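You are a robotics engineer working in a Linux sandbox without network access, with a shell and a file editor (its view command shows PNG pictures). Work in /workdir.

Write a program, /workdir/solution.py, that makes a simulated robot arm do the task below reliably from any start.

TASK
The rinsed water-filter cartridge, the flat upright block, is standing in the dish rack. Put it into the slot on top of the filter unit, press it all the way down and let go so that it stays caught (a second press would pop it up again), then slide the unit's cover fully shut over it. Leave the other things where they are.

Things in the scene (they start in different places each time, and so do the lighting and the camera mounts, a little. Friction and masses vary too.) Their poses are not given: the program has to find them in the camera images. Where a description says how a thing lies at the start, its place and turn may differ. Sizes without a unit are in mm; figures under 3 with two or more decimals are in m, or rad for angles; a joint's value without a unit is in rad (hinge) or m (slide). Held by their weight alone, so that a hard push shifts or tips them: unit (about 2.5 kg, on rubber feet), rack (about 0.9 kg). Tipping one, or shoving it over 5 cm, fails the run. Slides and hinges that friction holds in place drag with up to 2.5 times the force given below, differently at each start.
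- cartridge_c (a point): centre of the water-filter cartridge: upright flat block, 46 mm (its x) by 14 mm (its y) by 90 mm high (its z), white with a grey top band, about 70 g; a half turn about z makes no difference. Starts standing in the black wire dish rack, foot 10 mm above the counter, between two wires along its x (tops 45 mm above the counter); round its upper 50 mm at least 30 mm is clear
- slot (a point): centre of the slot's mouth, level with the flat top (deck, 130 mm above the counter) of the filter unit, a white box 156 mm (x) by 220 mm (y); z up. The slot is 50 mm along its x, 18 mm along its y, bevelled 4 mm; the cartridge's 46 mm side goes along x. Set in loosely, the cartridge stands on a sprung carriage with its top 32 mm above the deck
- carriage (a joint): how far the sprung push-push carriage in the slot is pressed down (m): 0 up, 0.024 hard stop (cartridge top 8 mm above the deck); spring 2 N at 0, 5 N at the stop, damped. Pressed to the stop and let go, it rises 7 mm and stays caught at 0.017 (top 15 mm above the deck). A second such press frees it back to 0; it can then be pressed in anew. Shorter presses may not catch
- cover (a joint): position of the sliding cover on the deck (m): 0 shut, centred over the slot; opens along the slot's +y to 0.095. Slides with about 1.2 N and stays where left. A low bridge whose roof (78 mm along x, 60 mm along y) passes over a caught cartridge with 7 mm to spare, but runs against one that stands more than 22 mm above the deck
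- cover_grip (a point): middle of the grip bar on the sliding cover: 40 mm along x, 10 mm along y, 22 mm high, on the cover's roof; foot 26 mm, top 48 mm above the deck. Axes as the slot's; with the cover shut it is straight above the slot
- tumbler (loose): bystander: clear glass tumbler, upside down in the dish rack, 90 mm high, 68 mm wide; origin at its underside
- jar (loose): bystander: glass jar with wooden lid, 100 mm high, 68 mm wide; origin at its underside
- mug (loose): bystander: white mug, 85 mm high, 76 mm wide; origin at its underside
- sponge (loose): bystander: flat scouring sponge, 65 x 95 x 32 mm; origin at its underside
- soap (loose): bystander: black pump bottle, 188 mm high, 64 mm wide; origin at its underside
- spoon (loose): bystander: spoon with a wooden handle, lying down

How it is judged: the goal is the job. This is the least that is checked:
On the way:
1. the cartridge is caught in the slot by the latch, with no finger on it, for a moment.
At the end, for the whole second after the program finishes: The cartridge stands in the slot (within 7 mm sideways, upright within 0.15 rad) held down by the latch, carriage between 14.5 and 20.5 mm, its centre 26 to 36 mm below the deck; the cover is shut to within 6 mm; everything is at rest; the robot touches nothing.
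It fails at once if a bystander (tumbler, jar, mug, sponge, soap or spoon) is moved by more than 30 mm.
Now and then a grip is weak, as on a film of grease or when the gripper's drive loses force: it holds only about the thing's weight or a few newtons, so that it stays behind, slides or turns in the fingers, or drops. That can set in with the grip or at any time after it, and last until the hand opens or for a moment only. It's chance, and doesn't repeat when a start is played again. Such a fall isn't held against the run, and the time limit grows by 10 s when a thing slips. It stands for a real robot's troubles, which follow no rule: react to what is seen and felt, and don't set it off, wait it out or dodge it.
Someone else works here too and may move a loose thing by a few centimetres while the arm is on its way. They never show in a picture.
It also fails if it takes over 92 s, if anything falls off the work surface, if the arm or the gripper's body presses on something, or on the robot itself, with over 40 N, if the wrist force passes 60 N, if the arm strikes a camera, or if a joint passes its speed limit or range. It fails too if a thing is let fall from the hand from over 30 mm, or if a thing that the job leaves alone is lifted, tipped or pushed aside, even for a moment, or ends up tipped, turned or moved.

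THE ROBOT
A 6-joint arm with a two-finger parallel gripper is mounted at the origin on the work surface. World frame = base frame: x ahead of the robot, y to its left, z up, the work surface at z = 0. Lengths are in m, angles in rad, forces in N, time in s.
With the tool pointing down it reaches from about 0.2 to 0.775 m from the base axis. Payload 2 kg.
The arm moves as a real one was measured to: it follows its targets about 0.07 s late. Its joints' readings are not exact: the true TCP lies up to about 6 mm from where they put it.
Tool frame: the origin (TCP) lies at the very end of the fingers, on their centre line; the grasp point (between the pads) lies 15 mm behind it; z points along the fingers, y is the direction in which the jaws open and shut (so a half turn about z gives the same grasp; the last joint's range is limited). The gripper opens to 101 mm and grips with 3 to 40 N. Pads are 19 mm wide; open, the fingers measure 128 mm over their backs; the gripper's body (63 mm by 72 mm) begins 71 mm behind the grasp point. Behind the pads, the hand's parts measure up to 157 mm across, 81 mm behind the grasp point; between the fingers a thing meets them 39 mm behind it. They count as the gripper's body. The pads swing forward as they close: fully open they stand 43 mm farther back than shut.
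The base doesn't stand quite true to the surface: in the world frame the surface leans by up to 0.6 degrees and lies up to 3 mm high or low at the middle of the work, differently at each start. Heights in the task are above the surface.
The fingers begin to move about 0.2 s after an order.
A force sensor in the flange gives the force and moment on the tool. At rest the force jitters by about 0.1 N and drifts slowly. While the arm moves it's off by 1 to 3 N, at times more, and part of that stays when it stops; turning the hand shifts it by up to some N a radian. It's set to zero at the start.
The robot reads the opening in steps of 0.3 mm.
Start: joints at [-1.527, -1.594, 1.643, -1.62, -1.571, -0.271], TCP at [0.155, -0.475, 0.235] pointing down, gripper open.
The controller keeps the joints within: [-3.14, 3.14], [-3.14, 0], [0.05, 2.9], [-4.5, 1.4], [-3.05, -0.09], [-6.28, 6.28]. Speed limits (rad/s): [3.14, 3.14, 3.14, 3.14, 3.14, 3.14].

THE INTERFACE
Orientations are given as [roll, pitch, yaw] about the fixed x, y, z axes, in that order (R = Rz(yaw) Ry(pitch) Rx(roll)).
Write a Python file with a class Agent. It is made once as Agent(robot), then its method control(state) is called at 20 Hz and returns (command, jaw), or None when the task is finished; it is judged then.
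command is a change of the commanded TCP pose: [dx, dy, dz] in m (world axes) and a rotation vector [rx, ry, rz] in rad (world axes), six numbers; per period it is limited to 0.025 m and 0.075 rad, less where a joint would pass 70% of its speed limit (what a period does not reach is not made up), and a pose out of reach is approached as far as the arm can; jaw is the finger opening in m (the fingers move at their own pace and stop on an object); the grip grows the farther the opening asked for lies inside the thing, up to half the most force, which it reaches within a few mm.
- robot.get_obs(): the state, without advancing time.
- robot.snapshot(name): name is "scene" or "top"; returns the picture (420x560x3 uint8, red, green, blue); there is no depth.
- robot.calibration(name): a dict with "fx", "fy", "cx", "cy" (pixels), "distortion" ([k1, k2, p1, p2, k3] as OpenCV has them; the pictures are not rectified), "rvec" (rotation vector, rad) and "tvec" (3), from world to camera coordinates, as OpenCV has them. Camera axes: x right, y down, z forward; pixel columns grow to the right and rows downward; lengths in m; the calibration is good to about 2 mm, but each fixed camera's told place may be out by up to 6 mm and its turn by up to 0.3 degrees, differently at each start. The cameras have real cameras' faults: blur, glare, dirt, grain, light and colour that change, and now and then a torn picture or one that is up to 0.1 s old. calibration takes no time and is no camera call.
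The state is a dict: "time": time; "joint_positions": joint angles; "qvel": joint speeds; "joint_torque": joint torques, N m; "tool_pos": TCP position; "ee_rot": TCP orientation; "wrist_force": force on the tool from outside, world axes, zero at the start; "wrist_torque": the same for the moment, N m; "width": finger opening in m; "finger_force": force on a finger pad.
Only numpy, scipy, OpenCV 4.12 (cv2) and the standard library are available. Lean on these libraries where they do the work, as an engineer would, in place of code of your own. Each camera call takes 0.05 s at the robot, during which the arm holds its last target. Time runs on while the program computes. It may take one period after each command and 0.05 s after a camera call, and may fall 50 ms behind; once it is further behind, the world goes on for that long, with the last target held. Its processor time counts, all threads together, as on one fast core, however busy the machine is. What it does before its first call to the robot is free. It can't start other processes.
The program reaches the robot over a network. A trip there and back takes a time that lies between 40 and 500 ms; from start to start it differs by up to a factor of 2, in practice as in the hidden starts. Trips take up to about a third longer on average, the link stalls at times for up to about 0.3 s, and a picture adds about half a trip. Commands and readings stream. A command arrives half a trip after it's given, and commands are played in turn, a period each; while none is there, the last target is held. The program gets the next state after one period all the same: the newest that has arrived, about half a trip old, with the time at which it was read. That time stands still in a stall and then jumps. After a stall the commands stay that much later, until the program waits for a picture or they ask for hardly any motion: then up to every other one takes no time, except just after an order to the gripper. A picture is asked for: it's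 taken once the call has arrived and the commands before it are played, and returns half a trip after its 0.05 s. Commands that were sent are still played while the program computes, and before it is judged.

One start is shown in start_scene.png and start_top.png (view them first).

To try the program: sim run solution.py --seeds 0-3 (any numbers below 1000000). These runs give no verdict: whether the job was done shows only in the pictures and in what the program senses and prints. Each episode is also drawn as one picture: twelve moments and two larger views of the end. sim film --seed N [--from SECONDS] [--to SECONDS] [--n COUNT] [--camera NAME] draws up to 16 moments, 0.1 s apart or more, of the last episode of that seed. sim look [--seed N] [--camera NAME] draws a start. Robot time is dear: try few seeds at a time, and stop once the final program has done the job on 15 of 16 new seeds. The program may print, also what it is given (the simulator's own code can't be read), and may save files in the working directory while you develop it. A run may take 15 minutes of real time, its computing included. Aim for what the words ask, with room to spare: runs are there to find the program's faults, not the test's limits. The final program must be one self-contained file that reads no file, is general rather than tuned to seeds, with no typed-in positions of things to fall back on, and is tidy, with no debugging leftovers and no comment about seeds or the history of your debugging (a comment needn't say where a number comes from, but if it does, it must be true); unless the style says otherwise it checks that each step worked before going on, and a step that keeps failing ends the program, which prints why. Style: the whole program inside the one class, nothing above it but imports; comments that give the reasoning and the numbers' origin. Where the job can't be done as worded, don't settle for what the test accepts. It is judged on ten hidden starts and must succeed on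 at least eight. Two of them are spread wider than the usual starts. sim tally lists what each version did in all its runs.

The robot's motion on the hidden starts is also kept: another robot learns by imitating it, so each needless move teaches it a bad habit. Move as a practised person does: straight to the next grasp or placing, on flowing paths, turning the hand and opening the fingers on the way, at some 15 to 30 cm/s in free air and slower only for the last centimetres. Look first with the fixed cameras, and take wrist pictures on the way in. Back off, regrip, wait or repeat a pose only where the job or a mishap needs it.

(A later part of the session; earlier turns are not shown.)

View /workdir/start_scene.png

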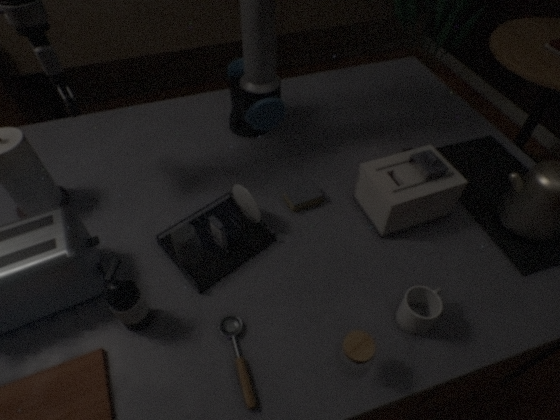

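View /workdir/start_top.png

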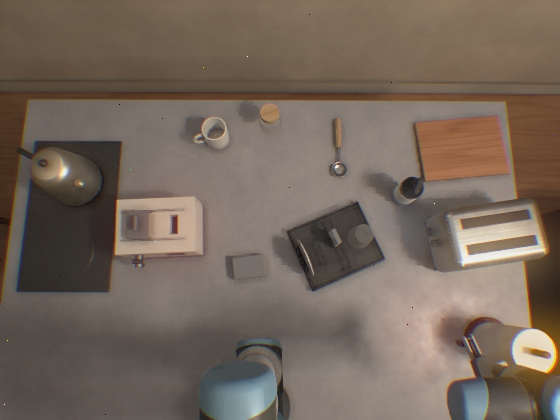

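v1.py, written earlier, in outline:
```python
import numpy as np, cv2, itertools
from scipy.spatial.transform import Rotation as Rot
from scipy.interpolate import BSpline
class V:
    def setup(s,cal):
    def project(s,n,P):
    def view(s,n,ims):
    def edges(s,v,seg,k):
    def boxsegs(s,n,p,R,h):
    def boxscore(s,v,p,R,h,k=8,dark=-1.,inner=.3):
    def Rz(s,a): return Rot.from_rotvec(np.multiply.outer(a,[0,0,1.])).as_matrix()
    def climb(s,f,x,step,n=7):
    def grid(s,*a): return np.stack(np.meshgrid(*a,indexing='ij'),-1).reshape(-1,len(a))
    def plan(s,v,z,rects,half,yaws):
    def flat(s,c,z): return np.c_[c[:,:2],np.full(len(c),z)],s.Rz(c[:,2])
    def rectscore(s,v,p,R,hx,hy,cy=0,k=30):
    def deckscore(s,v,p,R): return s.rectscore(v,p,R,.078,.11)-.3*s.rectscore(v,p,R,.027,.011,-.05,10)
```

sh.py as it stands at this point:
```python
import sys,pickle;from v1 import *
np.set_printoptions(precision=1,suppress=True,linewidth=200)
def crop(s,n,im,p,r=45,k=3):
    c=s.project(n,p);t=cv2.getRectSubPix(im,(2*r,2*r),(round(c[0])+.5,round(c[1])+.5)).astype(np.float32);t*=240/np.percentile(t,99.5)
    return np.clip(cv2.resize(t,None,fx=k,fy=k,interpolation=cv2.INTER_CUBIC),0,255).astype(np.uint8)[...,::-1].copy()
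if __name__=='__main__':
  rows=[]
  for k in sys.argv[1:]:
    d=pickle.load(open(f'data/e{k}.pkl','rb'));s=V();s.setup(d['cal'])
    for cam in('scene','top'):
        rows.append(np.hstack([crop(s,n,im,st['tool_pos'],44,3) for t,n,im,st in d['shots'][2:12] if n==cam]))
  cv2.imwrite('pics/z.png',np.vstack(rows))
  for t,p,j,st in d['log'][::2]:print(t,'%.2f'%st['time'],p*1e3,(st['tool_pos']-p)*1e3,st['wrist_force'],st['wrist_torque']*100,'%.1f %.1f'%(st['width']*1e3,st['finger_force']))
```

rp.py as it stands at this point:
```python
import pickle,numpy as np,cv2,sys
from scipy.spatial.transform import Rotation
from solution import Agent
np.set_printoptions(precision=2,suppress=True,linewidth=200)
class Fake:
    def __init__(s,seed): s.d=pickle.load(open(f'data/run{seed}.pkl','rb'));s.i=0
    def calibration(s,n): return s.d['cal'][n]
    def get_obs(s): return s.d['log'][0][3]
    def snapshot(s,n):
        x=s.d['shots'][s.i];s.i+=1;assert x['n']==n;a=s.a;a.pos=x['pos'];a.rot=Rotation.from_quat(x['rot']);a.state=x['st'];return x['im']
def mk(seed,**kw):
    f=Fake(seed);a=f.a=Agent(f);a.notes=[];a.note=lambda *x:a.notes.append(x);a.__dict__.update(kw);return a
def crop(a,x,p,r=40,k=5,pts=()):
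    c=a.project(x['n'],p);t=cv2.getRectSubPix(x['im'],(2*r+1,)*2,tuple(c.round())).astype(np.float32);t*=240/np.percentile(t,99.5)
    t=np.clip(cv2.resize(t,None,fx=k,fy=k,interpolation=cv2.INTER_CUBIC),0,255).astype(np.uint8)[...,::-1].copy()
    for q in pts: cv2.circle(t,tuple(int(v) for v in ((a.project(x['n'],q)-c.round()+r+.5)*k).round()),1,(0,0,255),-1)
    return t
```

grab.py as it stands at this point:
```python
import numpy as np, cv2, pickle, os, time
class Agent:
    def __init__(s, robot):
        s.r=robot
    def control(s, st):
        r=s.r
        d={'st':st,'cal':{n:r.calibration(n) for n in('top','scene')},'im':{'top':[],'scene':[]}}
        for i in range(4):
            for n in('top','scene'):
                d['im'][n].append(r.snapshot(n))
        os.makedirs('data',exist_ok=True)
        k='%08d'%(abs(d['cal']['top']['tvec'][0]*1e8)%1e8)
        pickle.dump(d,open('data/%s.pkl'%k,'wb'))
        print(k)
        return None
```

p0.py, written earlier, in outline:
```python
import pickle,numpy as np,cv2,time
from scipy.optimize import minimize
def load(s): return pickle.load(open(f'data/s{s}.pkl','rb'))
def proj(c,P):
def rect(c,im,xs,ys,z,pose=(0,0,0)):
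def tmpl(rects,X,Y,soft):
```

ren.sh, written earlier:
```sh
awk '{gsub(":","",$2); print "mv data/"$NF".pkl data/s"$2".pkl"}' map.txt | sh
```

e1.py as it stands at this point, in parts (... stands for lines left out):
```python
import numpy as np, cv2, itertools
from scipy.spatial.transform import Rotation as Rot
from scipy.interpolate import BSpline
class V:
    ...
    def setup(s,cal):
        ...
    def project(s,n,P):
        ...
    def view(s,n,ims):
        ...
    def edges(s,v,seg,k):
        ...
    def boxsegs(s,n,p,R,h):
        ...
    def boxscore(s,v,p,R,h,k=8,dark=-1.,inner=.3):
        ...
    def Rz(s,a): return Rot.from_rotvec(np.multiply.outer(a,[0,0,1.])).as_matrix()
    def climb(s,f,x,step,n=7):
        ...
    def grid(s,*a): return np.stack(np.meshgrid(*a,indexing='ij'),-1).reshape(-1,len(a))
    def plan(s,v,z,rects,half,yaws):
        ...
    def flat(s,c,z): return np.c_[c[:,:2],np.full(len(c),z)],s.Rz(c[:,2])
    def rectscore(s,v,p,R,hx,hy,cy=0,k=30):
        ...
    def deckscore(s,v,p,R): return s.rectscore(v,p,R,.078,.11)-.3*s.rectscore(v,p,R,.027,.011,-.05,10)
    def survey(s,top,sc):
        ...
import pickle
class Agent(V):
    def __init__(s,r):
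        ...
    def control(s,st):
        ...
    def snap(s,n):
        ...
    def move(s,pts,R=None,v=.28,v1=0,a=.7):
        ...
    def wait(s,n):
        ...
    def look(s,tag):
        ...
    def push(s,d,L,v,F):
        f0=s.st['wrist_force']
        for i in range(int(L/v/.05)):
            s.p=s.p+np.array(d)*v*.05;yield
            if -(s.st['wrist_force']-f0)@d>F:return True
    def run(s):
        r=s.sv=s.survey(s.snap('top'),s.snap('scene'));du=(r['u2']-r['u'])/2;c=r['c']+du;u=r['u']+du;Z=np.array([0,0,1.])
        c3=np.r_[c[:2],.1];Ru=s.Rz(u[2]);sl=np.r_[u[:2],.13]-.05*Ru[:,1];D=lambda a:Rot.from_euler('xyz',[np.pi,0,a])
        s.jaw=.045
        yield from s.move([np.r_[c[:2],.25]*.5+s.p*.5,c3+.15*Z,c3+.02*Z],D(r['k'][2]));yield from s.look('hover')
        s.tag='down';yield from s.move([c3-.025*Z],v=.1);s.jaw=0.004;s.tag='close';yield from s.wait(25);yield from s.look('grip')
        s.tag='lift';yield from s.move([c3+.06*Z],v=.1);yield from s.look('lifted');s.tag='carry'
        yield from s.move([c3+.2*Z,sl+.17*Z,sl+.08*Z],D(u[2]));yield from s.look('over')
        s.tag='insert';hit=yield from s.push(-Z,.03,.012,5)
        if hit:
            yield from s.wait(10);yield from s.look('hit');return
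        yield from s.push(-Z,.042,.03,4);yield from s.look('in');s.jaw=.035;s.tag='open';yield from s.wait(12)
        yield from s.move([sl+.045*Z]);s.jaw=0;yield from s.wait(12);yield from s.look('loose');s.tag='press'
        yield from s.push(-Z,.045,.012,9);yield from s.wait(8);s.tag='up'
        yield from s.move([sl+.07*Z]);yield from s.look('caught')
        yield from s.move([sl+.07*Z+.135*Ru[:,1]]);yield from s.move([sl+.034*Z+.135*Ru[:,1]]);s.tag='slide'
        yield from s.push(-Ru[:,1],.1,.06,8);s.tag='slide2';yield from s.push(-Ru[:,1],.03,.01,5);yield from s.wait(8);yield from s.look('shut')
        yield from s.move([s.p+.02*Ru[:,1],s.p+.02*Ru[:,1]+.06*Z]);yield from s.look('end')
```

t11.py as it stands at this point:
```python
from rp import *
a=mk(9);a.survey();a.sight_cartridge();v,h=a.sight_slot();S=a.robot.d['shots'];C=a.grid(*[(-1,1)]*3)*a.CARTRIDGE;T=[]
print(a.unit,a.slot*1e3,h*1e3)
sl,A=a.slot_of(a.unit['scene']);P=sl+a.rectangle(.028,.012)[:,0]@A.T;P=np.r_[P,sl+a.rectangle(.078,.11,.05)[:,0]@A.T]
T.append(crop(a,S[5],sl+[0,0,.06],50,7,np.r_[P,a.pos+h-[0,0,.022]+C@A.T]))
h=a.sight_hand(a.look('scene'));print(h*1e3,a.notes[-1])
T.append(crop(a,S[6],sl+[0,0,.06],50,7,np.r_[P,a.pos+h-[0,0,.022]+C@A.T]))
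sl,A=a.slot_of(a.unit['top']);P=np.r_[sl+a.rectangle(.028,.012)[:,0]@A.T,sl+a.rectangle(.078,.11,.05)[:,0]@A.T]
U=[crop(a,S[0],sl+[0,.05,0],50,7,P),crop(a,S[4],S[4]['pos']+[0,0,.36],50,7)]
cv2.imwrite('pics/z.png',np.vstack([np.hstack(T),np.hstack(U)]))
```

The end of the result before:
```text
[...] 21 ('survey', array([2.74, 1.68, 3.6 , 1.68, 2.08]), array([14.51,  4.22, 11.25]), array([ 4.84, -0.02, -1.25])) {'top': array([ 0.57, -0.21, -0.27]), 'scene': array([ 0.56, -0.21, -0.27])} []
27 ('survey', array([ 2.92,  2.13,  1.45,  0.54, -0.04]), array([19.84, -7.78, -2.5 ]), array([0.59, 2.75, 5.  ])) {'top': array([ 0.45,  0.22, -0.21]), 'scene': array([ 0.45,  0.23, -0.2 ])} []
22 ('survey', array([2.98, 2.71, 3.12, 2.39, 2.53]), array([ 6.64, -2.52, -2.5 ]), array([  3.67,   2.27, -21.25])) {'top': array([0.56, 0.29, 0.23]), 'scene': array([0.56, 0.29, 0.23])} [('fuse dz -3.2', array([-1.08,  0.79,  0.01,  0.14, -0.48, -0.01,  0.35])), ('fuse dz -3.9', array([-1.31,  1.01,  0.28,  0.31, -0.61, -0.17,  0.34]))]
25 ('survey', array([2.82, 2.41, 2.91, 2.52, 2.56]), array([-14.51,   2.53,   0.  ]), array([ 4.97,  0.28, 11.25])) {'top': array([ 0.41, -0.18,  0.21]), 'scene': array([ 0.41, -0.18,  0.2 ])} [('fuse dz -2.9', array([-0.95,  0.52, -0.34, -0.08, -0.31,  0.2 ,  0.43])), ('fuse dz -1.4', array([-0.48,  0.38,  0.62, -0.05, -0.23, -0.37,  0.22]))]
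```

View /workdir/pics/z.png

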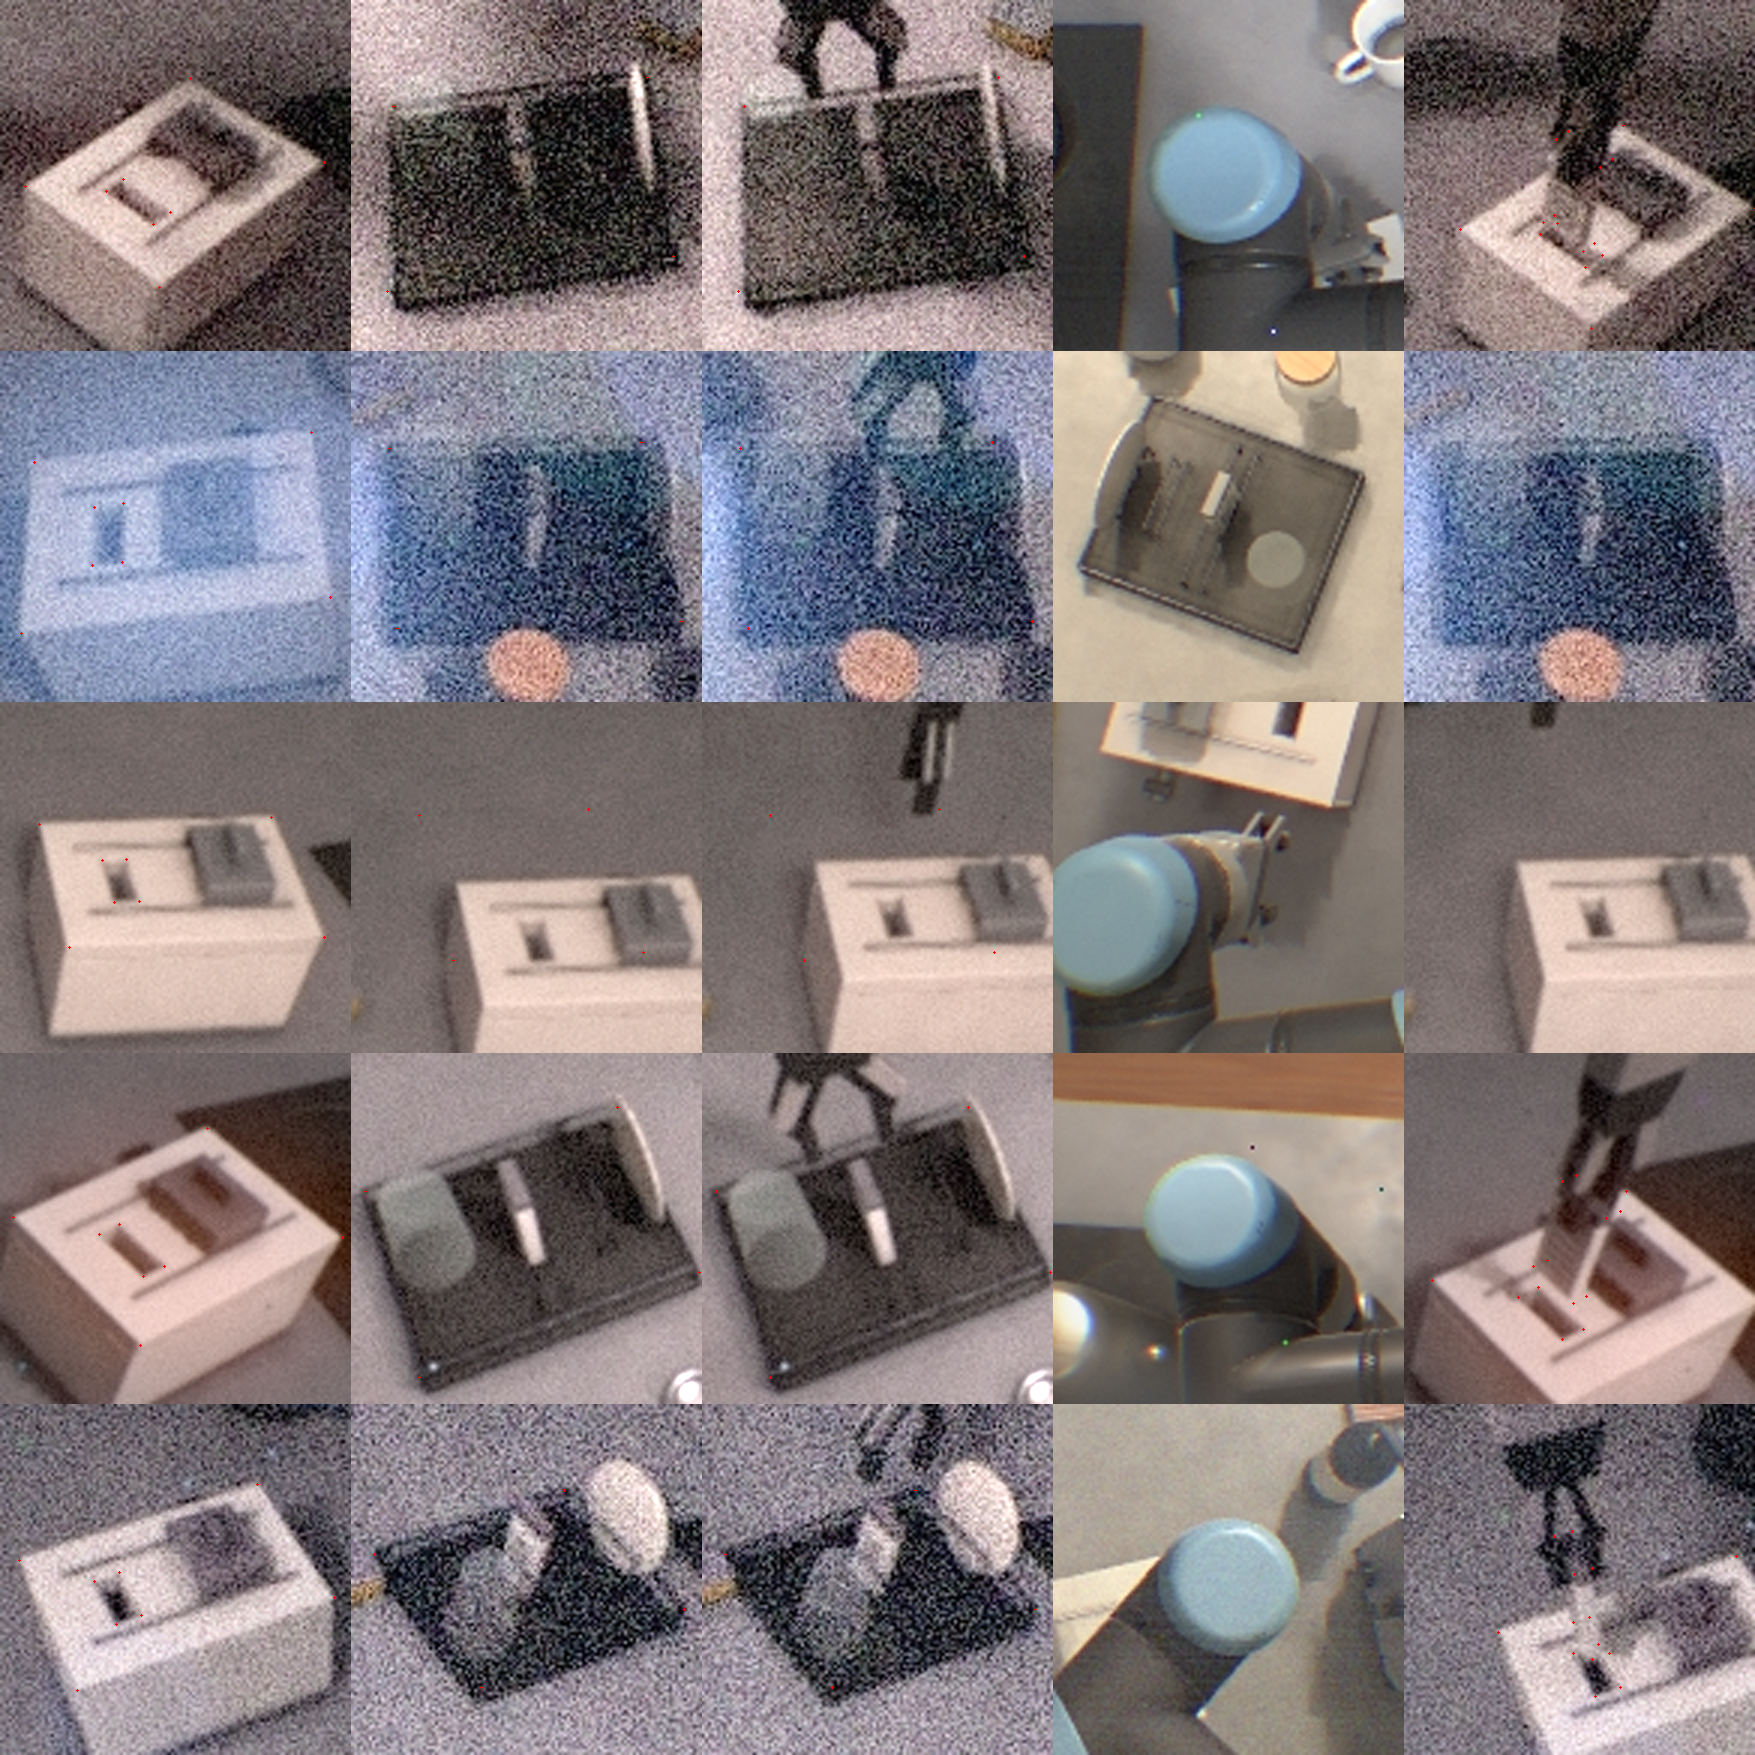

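```bash
cd /workdir; python3 - <<'E'
t=open('e1.py').read().split('    def run(s):')[0].replace('data/e%s','data/y%s')
open('e3.py','w').write(t+'''    def run(s):
        r=s.sv=s.survey(s.snap('top'),s.snap('scene'));u=r['u'];p=np.r_[u[:2],.227]-.05*s.Rz(u[2])[:,1];s.jaw=.0134
        for a in(-.5,-.25,0,.25,.5):
            R=Rot.from_euler('xyz',[np.pi,0,a])
            if a==-.5: yield from s.move([p],R)
            else:
                for i in range(8): s.R=Rot.from_rotvec([0,0,.25/8])*s.R;yield
            yield from s.wait(6);s.snap('scene');s.snap('scene')
''')
E
sim run e3.py --seeds 7-9 >/dev/null;sim run e3.py --seeds 14 >/dev/null; sim run e3.py --seeds 22 >/dev/null;sim run e3.py --seeds 25 >/dev/null; python3 - <<'E'
import pickle,glob;from v1 import *;from sh import crop
T=[]
for f in sorted(glob.glob('data/y*')):
    d=pickle.load(open(f,'rb'));s=V();s.setup(d['cal']);S=d['shots'];r=[]
    for j in range(5):
        im=np.mean([x[2] for x in S[2+2*j:4+2*j]],0).astype(np.float32)**.7
        r.append(crop(s,'scene',im,S[3+2*j][3]['tool_pos']+[0,0,.12],55,4)[:,60:-60])
    T.append(np.hstack(r));print(f)
cv2.imwrite('pics/z.png',np.vstack(T[:4]))
E
```

View /workdir/pics/z.png

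```text
data/y03849816.pkl
data/y05281525.pkl
data/y08120140.pkl
data/y08667611.pkl
data/y09542694.pkl
data/y11058477.pkl
```

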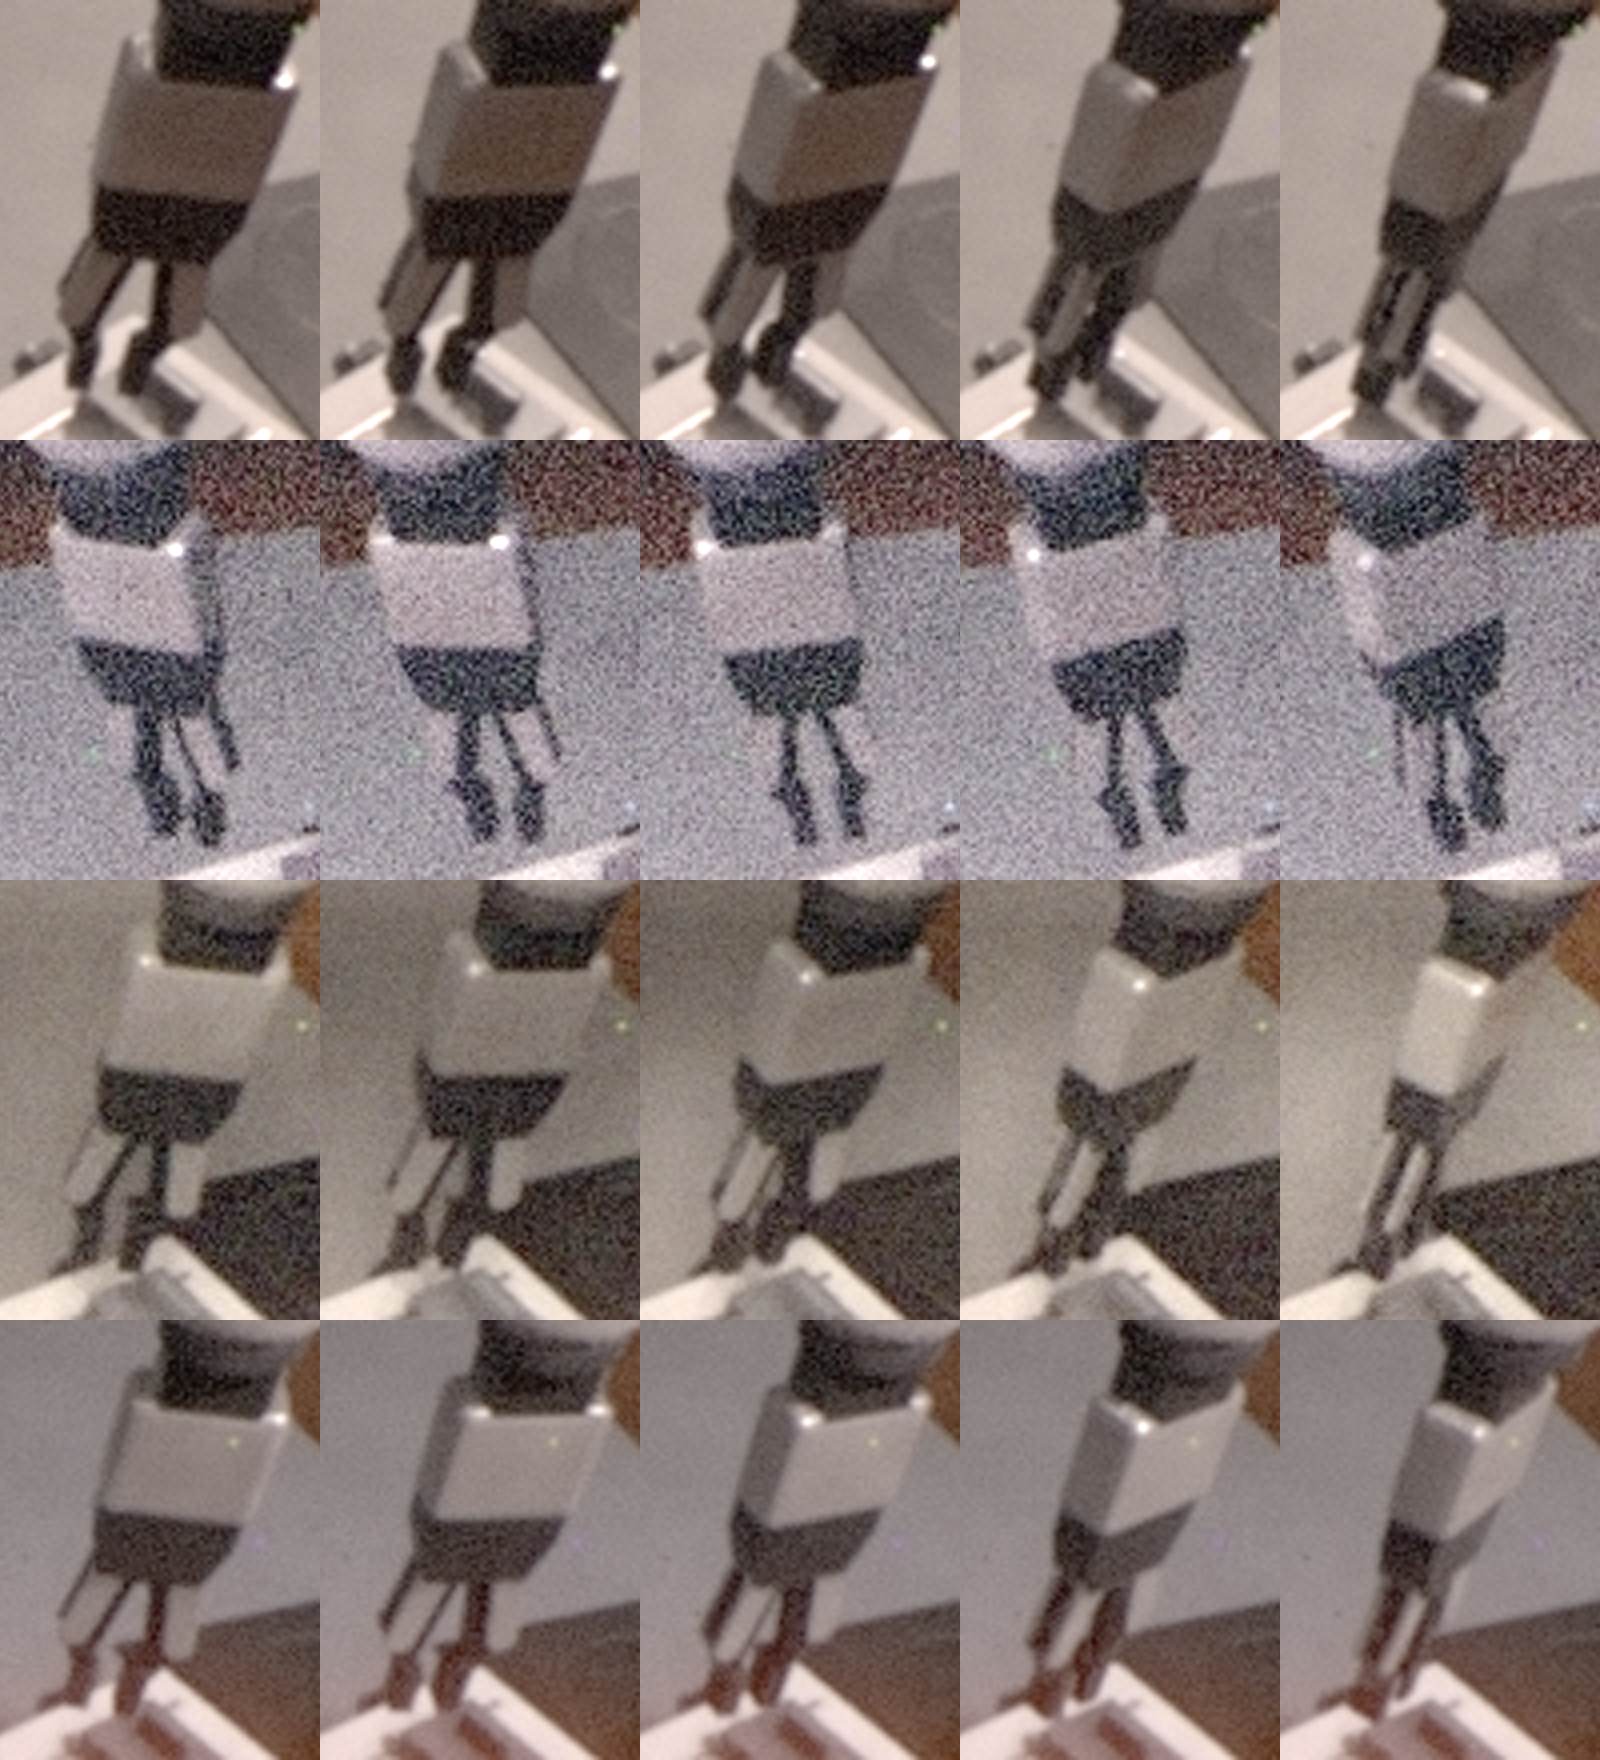

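```bash
cd /workdir; cat > hm.py <<'E'
from rp import *
import glob
G0=dict(padx=10,kx=6,ix=6,p0=6.5,p1=11.5,cx=15,cy0=25.5,cy1=34.5,ch=97,bx=17,by=35.5,bh=138,bt=197,o1=13,o2=27,oh=47,i1=7,i2=15,mh=87,blur=1.,nx=17,ny=25)
def solids(a,w,g):
    y=500*w;b=55-np.sqrt(55**2-(y+3)**2);g=type('G',(),g)
    sx,sy=np.sign(a.rot.inv().apply(a.cams['scene']['eye']-a.pos)[:2])
    link=[(y+g.o1,b+g.oh+3),(y+20,b+g.oh-2),(y+g.o2,b+g.oh+4),(25,107),(10,103)]
    F=[(0,0,-g.padx,g.padx,[(y,b),(y+13,b),(y+13,b+31),(y,b+31)]),(1,2,-g.p1,-g.p0,link),(0,0,-6,6,[(0,g.mh),(12,g.mh),(12,100),(0,100)]),
       (0,0,-g.kx,g.kx,[(y+2,b+31),(y+13,b+27),(y+23,b+45),(y+22,b+56),(y+7,b+45)]),(0,0,-g.ix,g.ix,[(y+g.i1,b+45),(y+g.i2,b+45),(11,92),(3,92)]),(1,2,g.p0,g.p1,link)]
    P=[(s,f,x0,x1,[(k*u,h) for u,h in o]) for s,f,x0,x1,o in F for k in(-sy,sy)]
    P+=[(s,f,-x,x,[(k*u,h) for u,h in o for k in(-1,1)]) for s,f,x,o in[(3,4,g.cx,[(g.cy0,g.ch),(g.cy1,123),(g.cy1,g.bh)]),(5,6,g.bx,[(g.by,g.bh),(g.by,g.bt)]),(7,7,g.nx,[(g.ny,g.bt),(g.ny,230)])]]
    W=lambda o,xs:a.pos+a.rot.apply([(sx*x,u,-h) for u,h in o for x in xs])/1e3
    return [z for s,f,x0,x1,o in P for z in((W(o,(x0,x1)),s),(W(o,(x1,)),f))]
def refine(a,v,bg,shift,g=G0,usebg=1,it=2):
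    H=solids(a,a.state['width'],g);pt=a.pos-.1*a.rot.apply(a.UP);c=a.project('scene',pt);r=60
    can=np.full((8*r+4,)*2,8,np.uint8)
    for h,k in H: cv2.fillConvexPoly(can,cv2.convexHull((((a.project('scene',h)-c+r+.5)*4-.5)*16).round().astype(np.int32)),k,shift=4)
    L=[cv2.GaussianBlur(cv2.resize((can==k).astype(np.float32),None,fx=.25,fy=.25,interpolation=cv2.INTER_AREA),(0,0),g['blur']) for k in range(9)]
    m=cv2.dilate((sum(L[:7])>.5).astype(np.uint8),np.ones((7,7)))>0
    B=np.array([a.detail(l)[m] for l in L[:8]]).T
    Q=np.linalg.qr(B)[0]
    def cost(s):
        I,K=(cv2.getRectSubPix(x,(2*r+1,)*2,tuple(c+s)) for x in(v,bg));y=a.detail(I)[m];e=y-Q@(Q.T@y)
        if usebg: k=a.detail(K*L[8])[m];k-=Q@(Q.T@k);e=e-k*(k@e)/(k@k)
        return (e@e)/(y@y)
    gr=a.grid((-1,0,1),(-1,0,1));X,Y=gr.T
    for i in range(it):
        k=np.linalg.lstsq(np.c_[X*X,X*Y,Y*Y,X,Y,X*0+1],[cost(shift+o) for o in gr],rcond=None)[0];shift=shift+np.clip(-np.linalg.solve([[2*k[0],k[1]],[k[1],2*k[2]]],k[3:5]),-1,1)
    return shift,cost(shift)
def data():
    D=[]
    for f in sorted(glob.glob('data/y*')):
        d=pickle.load(open(f,'rb'));R=type('R',(),dict(calibration=lambda s,n:d['cal'][n],get_obs=lambda s:d['log'][0][3],snapshot=lambda s,n:s.im))();r=[]
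        for x in d['shots'][2:]:
            a=Agent(R);R.im=d['shots'][1][2];bg=a.look('scene');R.im=x[2];v=a.look('scene');st=a.state=x[3];a.pos=st['tool_pos'];a.rot=Rotation.from_euler('xyz',st['ee_rot']);N=[];a.note=lambda *x:N.append(x);a.sight_hand(v);r.append((a,v['grey'],bg['grey'],N[0][1]))
        D.append(r)
    return D
def rep(S): S=np.array(S);S=S-S.mean(1,keepdims=True);print(S.std((0,1)),S.reshape(-1,5,2,2).mean((0,2)).T.ravel())
if __name__=='__main__':
    D=data();rep([[x[3] for x in r] for r in D])
    for u,p in((0,1),(1,1),(1,2),(0,2)): print(u,p);rep([[refine(a,v**p,b**p,s,usebg=u)[0] for a,v,b,s in r] for r in D])
    g=dict(G0);X=[[a,v**2,b**2,s] for r in D for a,v,b,s in r[::2]]
    for rnd in range(4):
        for x in X:x[3]=refine(*x,g)[0]
        f=lambda g:np.mean([np.log(refine(*x,g,it=0)[1]) for x in X]);best=f(g)
        for k in g:
            for d in(1,-1):
                h=dict(g);h[k]+=d*(.1 if k=='blur' else 1 if rnd<3 else .5);y=f(h)
                if y<best:best,g=y,h;break
        print(np.exp(best),g)
    for u in(0,1):rep([[refine(a,v**2,b**2,s,g,u)[0] for a,v,b,s in r] for r in D])
E
time OMP_NUM_THREADS=1 python3 hm.py
```

```text
[0.13 0.26] [-0.03  0.09  0.03 -0.08 -0.01  0.17  0.14  0.15 -0.16 -0.3 ]
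0 1
[0.11 0.19] [-0.02  0.11  0.08 -0.12 -0.06  0.15  0.1   0.07 -0.1  -0.22]
1 1
[0.09 0.18] [-0.02  0.08  0.04 -0.08 -0.02  0.13  0.1   0.07 -0.09 -0.21]
1 2
[0.09 0.17] [-0.01  0.07  0.02 -0.08 -0.    0.12  0.06  0.06 -0.07 -0.18]
0 2
[0.11 0.19] [-0.01  0.11  0.07 -0.12 -0.05  0.14  0.07  0.08 -0.09 -0.2 ]
0.2896107 {'padx': 9, 'kx': 7, 'ix': 7, 'p0': 6.5, 'p1': 10.5, 'cx': 14, 'cy0': 24.5, 'cy1': 33.5, 'ch': 96, 'bx': 16, 'by': 34.5, 'bh': 138, 'bt': 196, 'o1': 14, 'o2': 28, 'oh': 46, 'i1': 6, 'i2': 16, 'mh': 88, 'blur': 1.1, 'nx': 17, 'ny': 24}
0.27280232 {'padx': 9, 'kx': 6, 'ix': 7, 'p0': 6.5, 'p1': 10.5, 'cx': 14, 'cy0': 24.5, 'cy1': 33.5, 'ch': 96, 'bx': 15, 'by': 33.5, 'bh': 137, 'bt': 196, 'o1': 14, 'o2': 28, 'oh': 46, 'i1': 6, 'i2': 17, 'mh': 89, 'blur': 1.2000000000000002, 'nx': 17, 'ny': 23}
0.26954308 {'padx': 9, 'kx': 6, 'ix': 7, 'p0': 6.5, 'p1': 10.5, 'cx': 14, 'cy0': 24.5, 'cy1': 33.5, 'ch': 96, 'bx': 15, 'by': 33.5, 'bh': 137, 'bt': 196, 'o1': 14, 'o2': 28, 'oh': 46, 'i1': 6, 'i2': 18, 'mh': 90, 'blur': 1.3000000000000003, 'nx': 17, 'ny': 23}
0.26577595 {'padx': 8.5, 'kx': 6.5, 'ix': 7, 'p0': 6.0, 'p1': 10.0, 'cx': 14, 'cy0': 24.5, 'cy1': 33.5, 'ch': 96.5, 'bx': 15, 'by': 33.5, 'bh': 137, 'bt': 195.5, 'o1': 14, 'o2': 28, 'oh': 45.5, 'i1': 6.5, 'i2': 18.5, 'mh': 90, 'blur': 1.4000000000000004, 'nx': 16.5, 'ny': 22.5}
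[0.07 0.17] [ 0.02  0.01 -0.01 -0.06  0.05  0.12  0.04  0.05 -0.04 -0.16]
[0.07 0.14] [-0.   -0.02 -0.03 -0.01  0.06  0.08  0.01  0.04 -0.   -0.13]

real	0m25.052s
user	0m24.435s
sys	0m0.255s
```

```bash
cd /workdir; sim run grab.py --seeds 24-63 | grep -E '^seed|^    [0-9]' | paste - - > map.txt; sh ren.sh; cat > t14.py <<'E'
from rp import *; from p0 import load
def mks(i,j=0):
    d=load(i);R=type('R',(),dict(calibration=lambda s,n:d['cal'][n],get_obs=lambda s:d['st'],snapshot=lambda s,n:d['im'][n][j]))();a=Agent(R);a.notes=[];a.note=lambda *x:a.notes.append(x);return a,d
if __name__=='__main__':
  T=[]
  for i in range(64):
    a,d=mks(i);a.survey();print(i,*a.notes[0][1:],a.unit['top'],a.rack['top'])
    if a.notes[0][1][4]<1.7 or i==27:T.append(d['im']['top'][0][...,::-1])
  cv2.imwrite('pics/z.png',np.hstack(T[:4]))
E
python3 t14.py
```

View /workdir/pics/z.png

```text
0 [2.8  2.46 2.67 1.98 2.25] [28.63  5.58  3.75] [  0.28   8.   -10.  ] [ 0.5  -0.09  0.16] [0.45 0.27 0.11]
1 [2.25 2.84 2.32 2.1  2.7 ] [-27.01  -1.09  -1.25] [  1.76   0.26 -13.75] [ 0.6   0.17 -0.07] [ 0.42 -0.12  0.55]
2 [2.96 2.77 3.66 2.98 3.27] [11.01  3.68 -6.25] [ -1.31   0.75 -15.  ] [ 0.61 -0.21 -0.31] [ 0.42  0.08 -0.29]
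3 [2.67 2.41 3.34 2.64 3.27] [-22.08   4.95   1.25] [  3.08  -0.07 -11.25] [ 0.54  0.13 -0.24] [ 0.46 -0.22 -0.25]
4 [2.85 2.34 2.79 2.14 2.7 ] [5.2  3.25 0.  ] [ 1.02  1.28 -5.  ] [ 0.51 -0.25 -0.23] [ 0.63  0.09 -0.16]
5 [2.37 3.   3.17 2.94 3.07] [31.28 -2.06 -2.5 ] [ 10.1   -4.62 -12.5 ] [ 0.5   0.28 -0.32] [ 0.56 -0.24  0.21]
6 [2.53 2.15 3.12 2.48 2.67] [-21.73   1.32  -2.5 ] [-0.19  1.5   3.75] [ 0.46 -0.15 -0.11] [0.47 0.26 0.02]
7 [2.74 2.48 3.91 2.63 3.05] [ 0.47 -0.69 -6.25] [  4.04  -1.91 -21.25] [0.57 0.26 0.23] [ 0.51 -0.09 -0.13]
8 [2.91 2.8  3.47 2.5  2.94] [0.93 2.93 3.75] [  3.1   -6.11 -11.25] [ 0.57 -0.2  -0.1 ] [0.5  0.18 0.08]
9 [2.11 2.92 3.48 2.73 3.28] [ -1.81   0.67 -10.  ] [ 1.59 -4.54  2.5 ] [0.64 0.23 0.29] [ 0.58 -0.23 -0.15]
10 [2.73 2.85 3.12 1.95 2.77] [30.36  4.42 -3.75] [ 1.5  -1.93  1.25] [ 0.61 -0.27  0.23] [ 0.6   0.09 -0.63]
11 [1.74 2.01 2.15 2.77 2.29] [ 7.59  1.49 -3.75] [ 3.65  0.59 -8.75] [ 0.44 -0.27 -0.26] [ 0.53  0.1  -0.91]
12 [2.63 2.16 3.87 2.32 2.47] [22.97 -3.62  0.  ] [ -0.4    3.16 -23.75] [ 0.45  0.17 -0.27] [ 0.52 -0.21  0.13]
13 [2.52 2.61 2.51 2.94 1.38] [-2.67  3.49  8.75] [3.83 0.41 5.  ] [ 0.62 -0.22  0.26] [0.55 0.2  0.26]
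14 [2.63 2.44 3.5  2.75 2.18] [ 6.43 -2.59 -1.25] [1.9  1.97 2.5 ] [0.57 0.27 0.16] [ 0.51 -0.22  0.49]
15 [3.03 2.7  2.55 2.5  2.62] [29.44  4.31  6.25] [-1.32  3.94 12.5 ] [ 0.6  -0.14 -0.11] [ 0.61  0.21 -0.  ]
16 [2.49 2.2  4.21 2.27 3.17] [19.66 -2.12 -8.75] [ 0.75 -0.38  2.5 ] [0.54 0.26 0.25] [ 0.43 -0.13  0.23]
17 [2.86 2.69 3.02 2.21 2.84] [-26.92   1.68  -7.5 ] [-0.94  1.31 -2.5 ] [ 0.49 -0.13  0.08] [0.59 0.2  0.08]
18 [1.84 2.32 2.78 2.07 2.83] [-20.46  -0.26   6.25] [ 2.66 -2.71 -7.5 ] [0.58 0.18 0.05] [ 0.48 -0.27 -0.8 ]
19 [2.53 2.18 3.51 2.94 1.81] [ 28.87  -3.16 -11.25] [ 4.49 -4.43 -1.25] [0.44 0.29 0.03] [ 0.42 -0.29 -0.3 ]
20 [2.65 2.9  3.32 2.8  2.82] [ 0.06 -1.14 -5.  ] [ -0.11  -1.21 -23.75] [0.48 0.23 0.34] [ 0.49 -0.18 -0.22]
21 [2.74 1.68 3.6  1.68 2.08] [14.51  4.22 11.25] [ 4.84 -0.02 -1.25] [ 0.57 -0.21 -0.27] [ 0.59  0.1  -0.38]
22 [2.98 2.71 3.12 2.39 2.53] [ 6.64 -2.52 -2.5 ] [  3.67   2.27 -21.25] [0.56 0.29 0.23] [ 0.52 -0.24  0.14]
23 [2.91 2.61 3.73 2.97 2.63] [1.35 3.66 1.25] [6.15 0.8  6.25] [ 0.5  -0.21 -0.2 ] [ 0.52  0.12 -0.46]
24 [2.81 2.85 3.12 2.76 3.39] [20.97  1.01  3.75] [ 3.89 -0.05 -8.75] [ 0.41  0.26 -0.29] [ 0.48 -0.23 -0.41]
25 [2.82 2.41 2.91 2.52 2.56] [-14.51   2.53   0.  ] [ 4.97  0.28 11.25] [ 0.41 -0.18  0.21] [0.38 0.27 0.18]
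26 [2.86 3.06 2.5  2.62 2.68] [-14.26   0.81   6.25] [ 3.12 -0.7  -8.75] [ 0.6  -0.2  -0.24] [0.57 0.12 0.2 ]
27 [ 2.92  2.13  1.45  0.54 -0.04] [19.84 -7.78 -2.5 ] [0.59 2.75 5.  ] [ 0.45  0.22 -0.21] [0.25 0.26 1.36]
28 [2.94 2.37 2.7  2.88 2.6 ] [19.17  2.19  1.25] [ 3.3   4.09 11.25] [ 0.51 -0.2   0.32] [0.46 0.28 0.2 ]
29 [2.88 1.91 2.84 1.84 2.47] [-13.84   5.69   2.5 ] [  8.68   0.31 -13.75] [ 0.59 -0.13 -0.08] [ 0.48  0.2  -0.42]
30 [3.2  2.69 2.78 2.41 2.97] [6.85 1.02 0.  ] [5.97 0.56 7.5 ] [ 0.54 -0.26 -0.27] [ 0.6   0.16 -0.09]
31 [2.76 2.72 2.74 2.04 2.29] [-9.07 -2.23  2.5 ] [ 6.06 -3.41  0.  ] [ 0.61  0.06 -0.23] [ 0.49 -0.27 -0.34]
32 [2.3  2.57 3.25 2.67 2.82] [-0.67  0.1  -1.25] [-0.93 -6.52 -7.5 ] [0.44 0.15 0.12] [ 0.52 -0.21 -0.44]
33 [3.05 2.98 3.31 1.92 2.77] [ 3.48 -0.69 -7.5 ] [ 2.47  1.22 -3.75] [0.45 0.19 0.03] [ 0.45 -0.15 -0.14]
34 [3.02 2.52 3.27 2.9  2.65] [30.93  3.39  3.75] [1.16 4.5  2.5 ] [ 0.46 -0.23  0.28] [ 0.51  0.15 -0.02]
35 [2.28 2.1  2.68 2.48 2.24] [23.51 -3.82  3.75] [ 0.61 -1.9   1.25] [0.43 0.29 0.29] [ 0.39 -0.32  0.34]
36 [2.88 2.38 2.86 2.3  2.13] [-18.37   2.96  -1.25] [ 4.63  1.9  -3.75] [ 0.52 -0.21  0.26] [ 0.48  0.25 -0.11]
37 [2.12 2.9  3.24 2.69 3.07] [-23.29   1.56 -10.  ] [-3.92  1.26  7.5 ] [ 0.46  0.18 -0.3 ] [ 0.58 -0.15 -0.1 ]
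38 [2.89 1.92 3.44 1.96 2.73] [ 1.58  1.81 -5.  ] [  5.29   1.03 -12.5 ] [ 0.5 -0.3 -0. ] [ 0.46  0.09 -0.28]
39 [2.77 2.25 1.38 0.66 0.24] [8.72 8.43 1.25] [ 4.26  4.21 11.25] [ 0.48  0.26 -0.19] [ 0.31  0.32 -0.19]
40 [2.77 2.58 3.07 2.65 3.36] [14.59 -0.65  0.  ] [  3.6   -5.18 -21.25] [ 0.54  0.19 -0.12] [ 0.57 -0.26 -0.76]
41 [2.52 2.31 1.99 3.08 2.08] [8.98 1.32 3.75] [ 4.36  0.99 16.25] [ 0.51 -0.24  0.07] [0.54 0.21 0.48]
42 [2.81 2.11 2.99 2.56 2.29] [-0.87  1.46  1.25] [-0.24  2.25 22.5 ] [ 0.42 -0.29  0.2 ] [ 0.51  0.24 -0.05]
43 [2.96 2.68 3.26 2.19 3.28] [ 0.35  3.4  -6.25] [  5.61   3.19 -10.  ] [ 0.52 -0.2  -0.16] [ 0.49  0.07 -0.06]
44 [2.79 1.99 3.02 2.25 1.75] [9.1  3.74 3.75] [ 5.58  2.45 10.  ] [ 0.55 -0.21 -0.11] [0.55 0.17 0.13]
45 [2.13 2.23 2.86 2.24 3.11] [14.85  3.57  7.5 ] [6.37 2.8  2.5 ] [ 0.5  -0.13  0.07] [0.62 0.16 0.06]
46 [2.29 2.15 3.   2.71 3.04] [18.17  2.62 10.  ] [ 4.5  1.3 20. ] [ 0.49 -0.19  0.2 ] [0.56 0.11 0.04]
47 [2.86 2.69 3.22 2.82 2.12] [-16.4    4.58   5.  ] [ 4.09 -3.02 -8.75] [ 0.58 -0.16  0.25] [ 0.54  0.13 -0.07]
48 [2.84 2.77 3.12 2.54 2.02] [-15.71   2.21  -2.5 ] [  1.47   2.46 -23.75] [ 0.52 -0.07  0.02] [ 0.49  0.23 -0.06]
49 [3.1  2.31 1.34 0.28 0.11] [-51.53   0.77   1.25] [  7.19  -0.58 -37.5 ] [ 0.44 -0.15  0.34] [ 0.28 -0.22  0.33]
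50 [3.06 3.02 1.86 2.26 3.33] [-13.18  17.12   2.5 ] [ 1.36  2.42 -8.75] [ 0.43 -0.22  0.04] [0.63 0.19 0.59]
51 [2.92 2.71 3.31 2.11 2.99] [ 2.18 -1.73 -2.5 ] [ 3.62  0.86 -3.75] [0.46 0.15 0.16] [ 0.46 -0.3  -0.45]
52 [2.58 2.34 4.   3.11 2.85] [ 29.86  -1.64 -22.5 ] [ 1.29 -0.73 -3.75] [ 0.54  0.15 -0.34] [ 0.54 -0.21 -0.38]
53 [2.53 2.26 3.93 2.51 2.9 ] [18.31 -3.21  0.  ] [-0.19  0.94  5.  ] [0.5  0.26 0.14] [ 0.56 -0.13  0.58]
54 [2.34 2.67 3.33 3.05 2.29] [27.32 -2.23 -6.25] [ -1.31  -1.13 -21.25] [ 0.45  0.29 -0.26] [ 0.41 -0.24 -0.07]
55 [2.93 2.93 3.33 2.08 2.61] [ 2.35 -2.81 -5.  ] [ 5.37 -1.35 -7.5 ] [0.5  0.16 0.31] [ 0.41 -0.27 -0.3 ]
56 [2.   2.23 2.97 1.34 2.99] [-9.43  2.69 -1.25] [ 5.22  2.66 -7.5 ] [ 0.54 -0.13 -0.1 ] [0.58 0.19 0.16]
57 [2.31 2.74 2.9  2.49 2.8 ] [-6.81  2.12  0.  ] [ 3.37  1.7  -2.5 ] [ 0.58 -0.2   0.15] [0.5  0.24 0.07]
58 [2.51 2.54 2.97 2.1  1.99] [27.74 -3.94 -5.  ] [ 0.58 -1.5   8.75] [ 0.57  0.12 -0.25] [ 0.47 -0.34  0.01]
59 [2.62 2.27 2.23 2.37 2.56] [ 30.4    5.56 -15.  ] [3.2  1.55 6.25] [0.5  0.16 0.33] [ 0.56 -0.25 -0.41]
60 [2.57 2.63 2.8  2.35 2.45] [-9.3  -3.71  5.  ] [  2.11   1.94 -13.75] [0.48 0.24 0.34] [ 0.48 -0.3   0.16]
61 [2.79 2.11 3.59 2.16 2.2 ] [14.   -1.98 -7.5 ] [ 4.3  -2.73  0.  ] [0.43 0.3  0.31] [ 0.56 -0.1   0.39]
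62 [2.58 2.97 2.98 2.14 2.95] [-12.81   0.88  -6.25] [ 0.   -0.38  6.25] [0.52 0.26 0.26] [ 0.58 -0.09 -0.07]
63 [2.92 2.66 3.55 2.87 3.01] [ 33.38   3.86 -20.  ] [1.63 3.11 3.75] [ 0.49  0.15 -0.15] [ 0.53 -0.17 -0.23]
```

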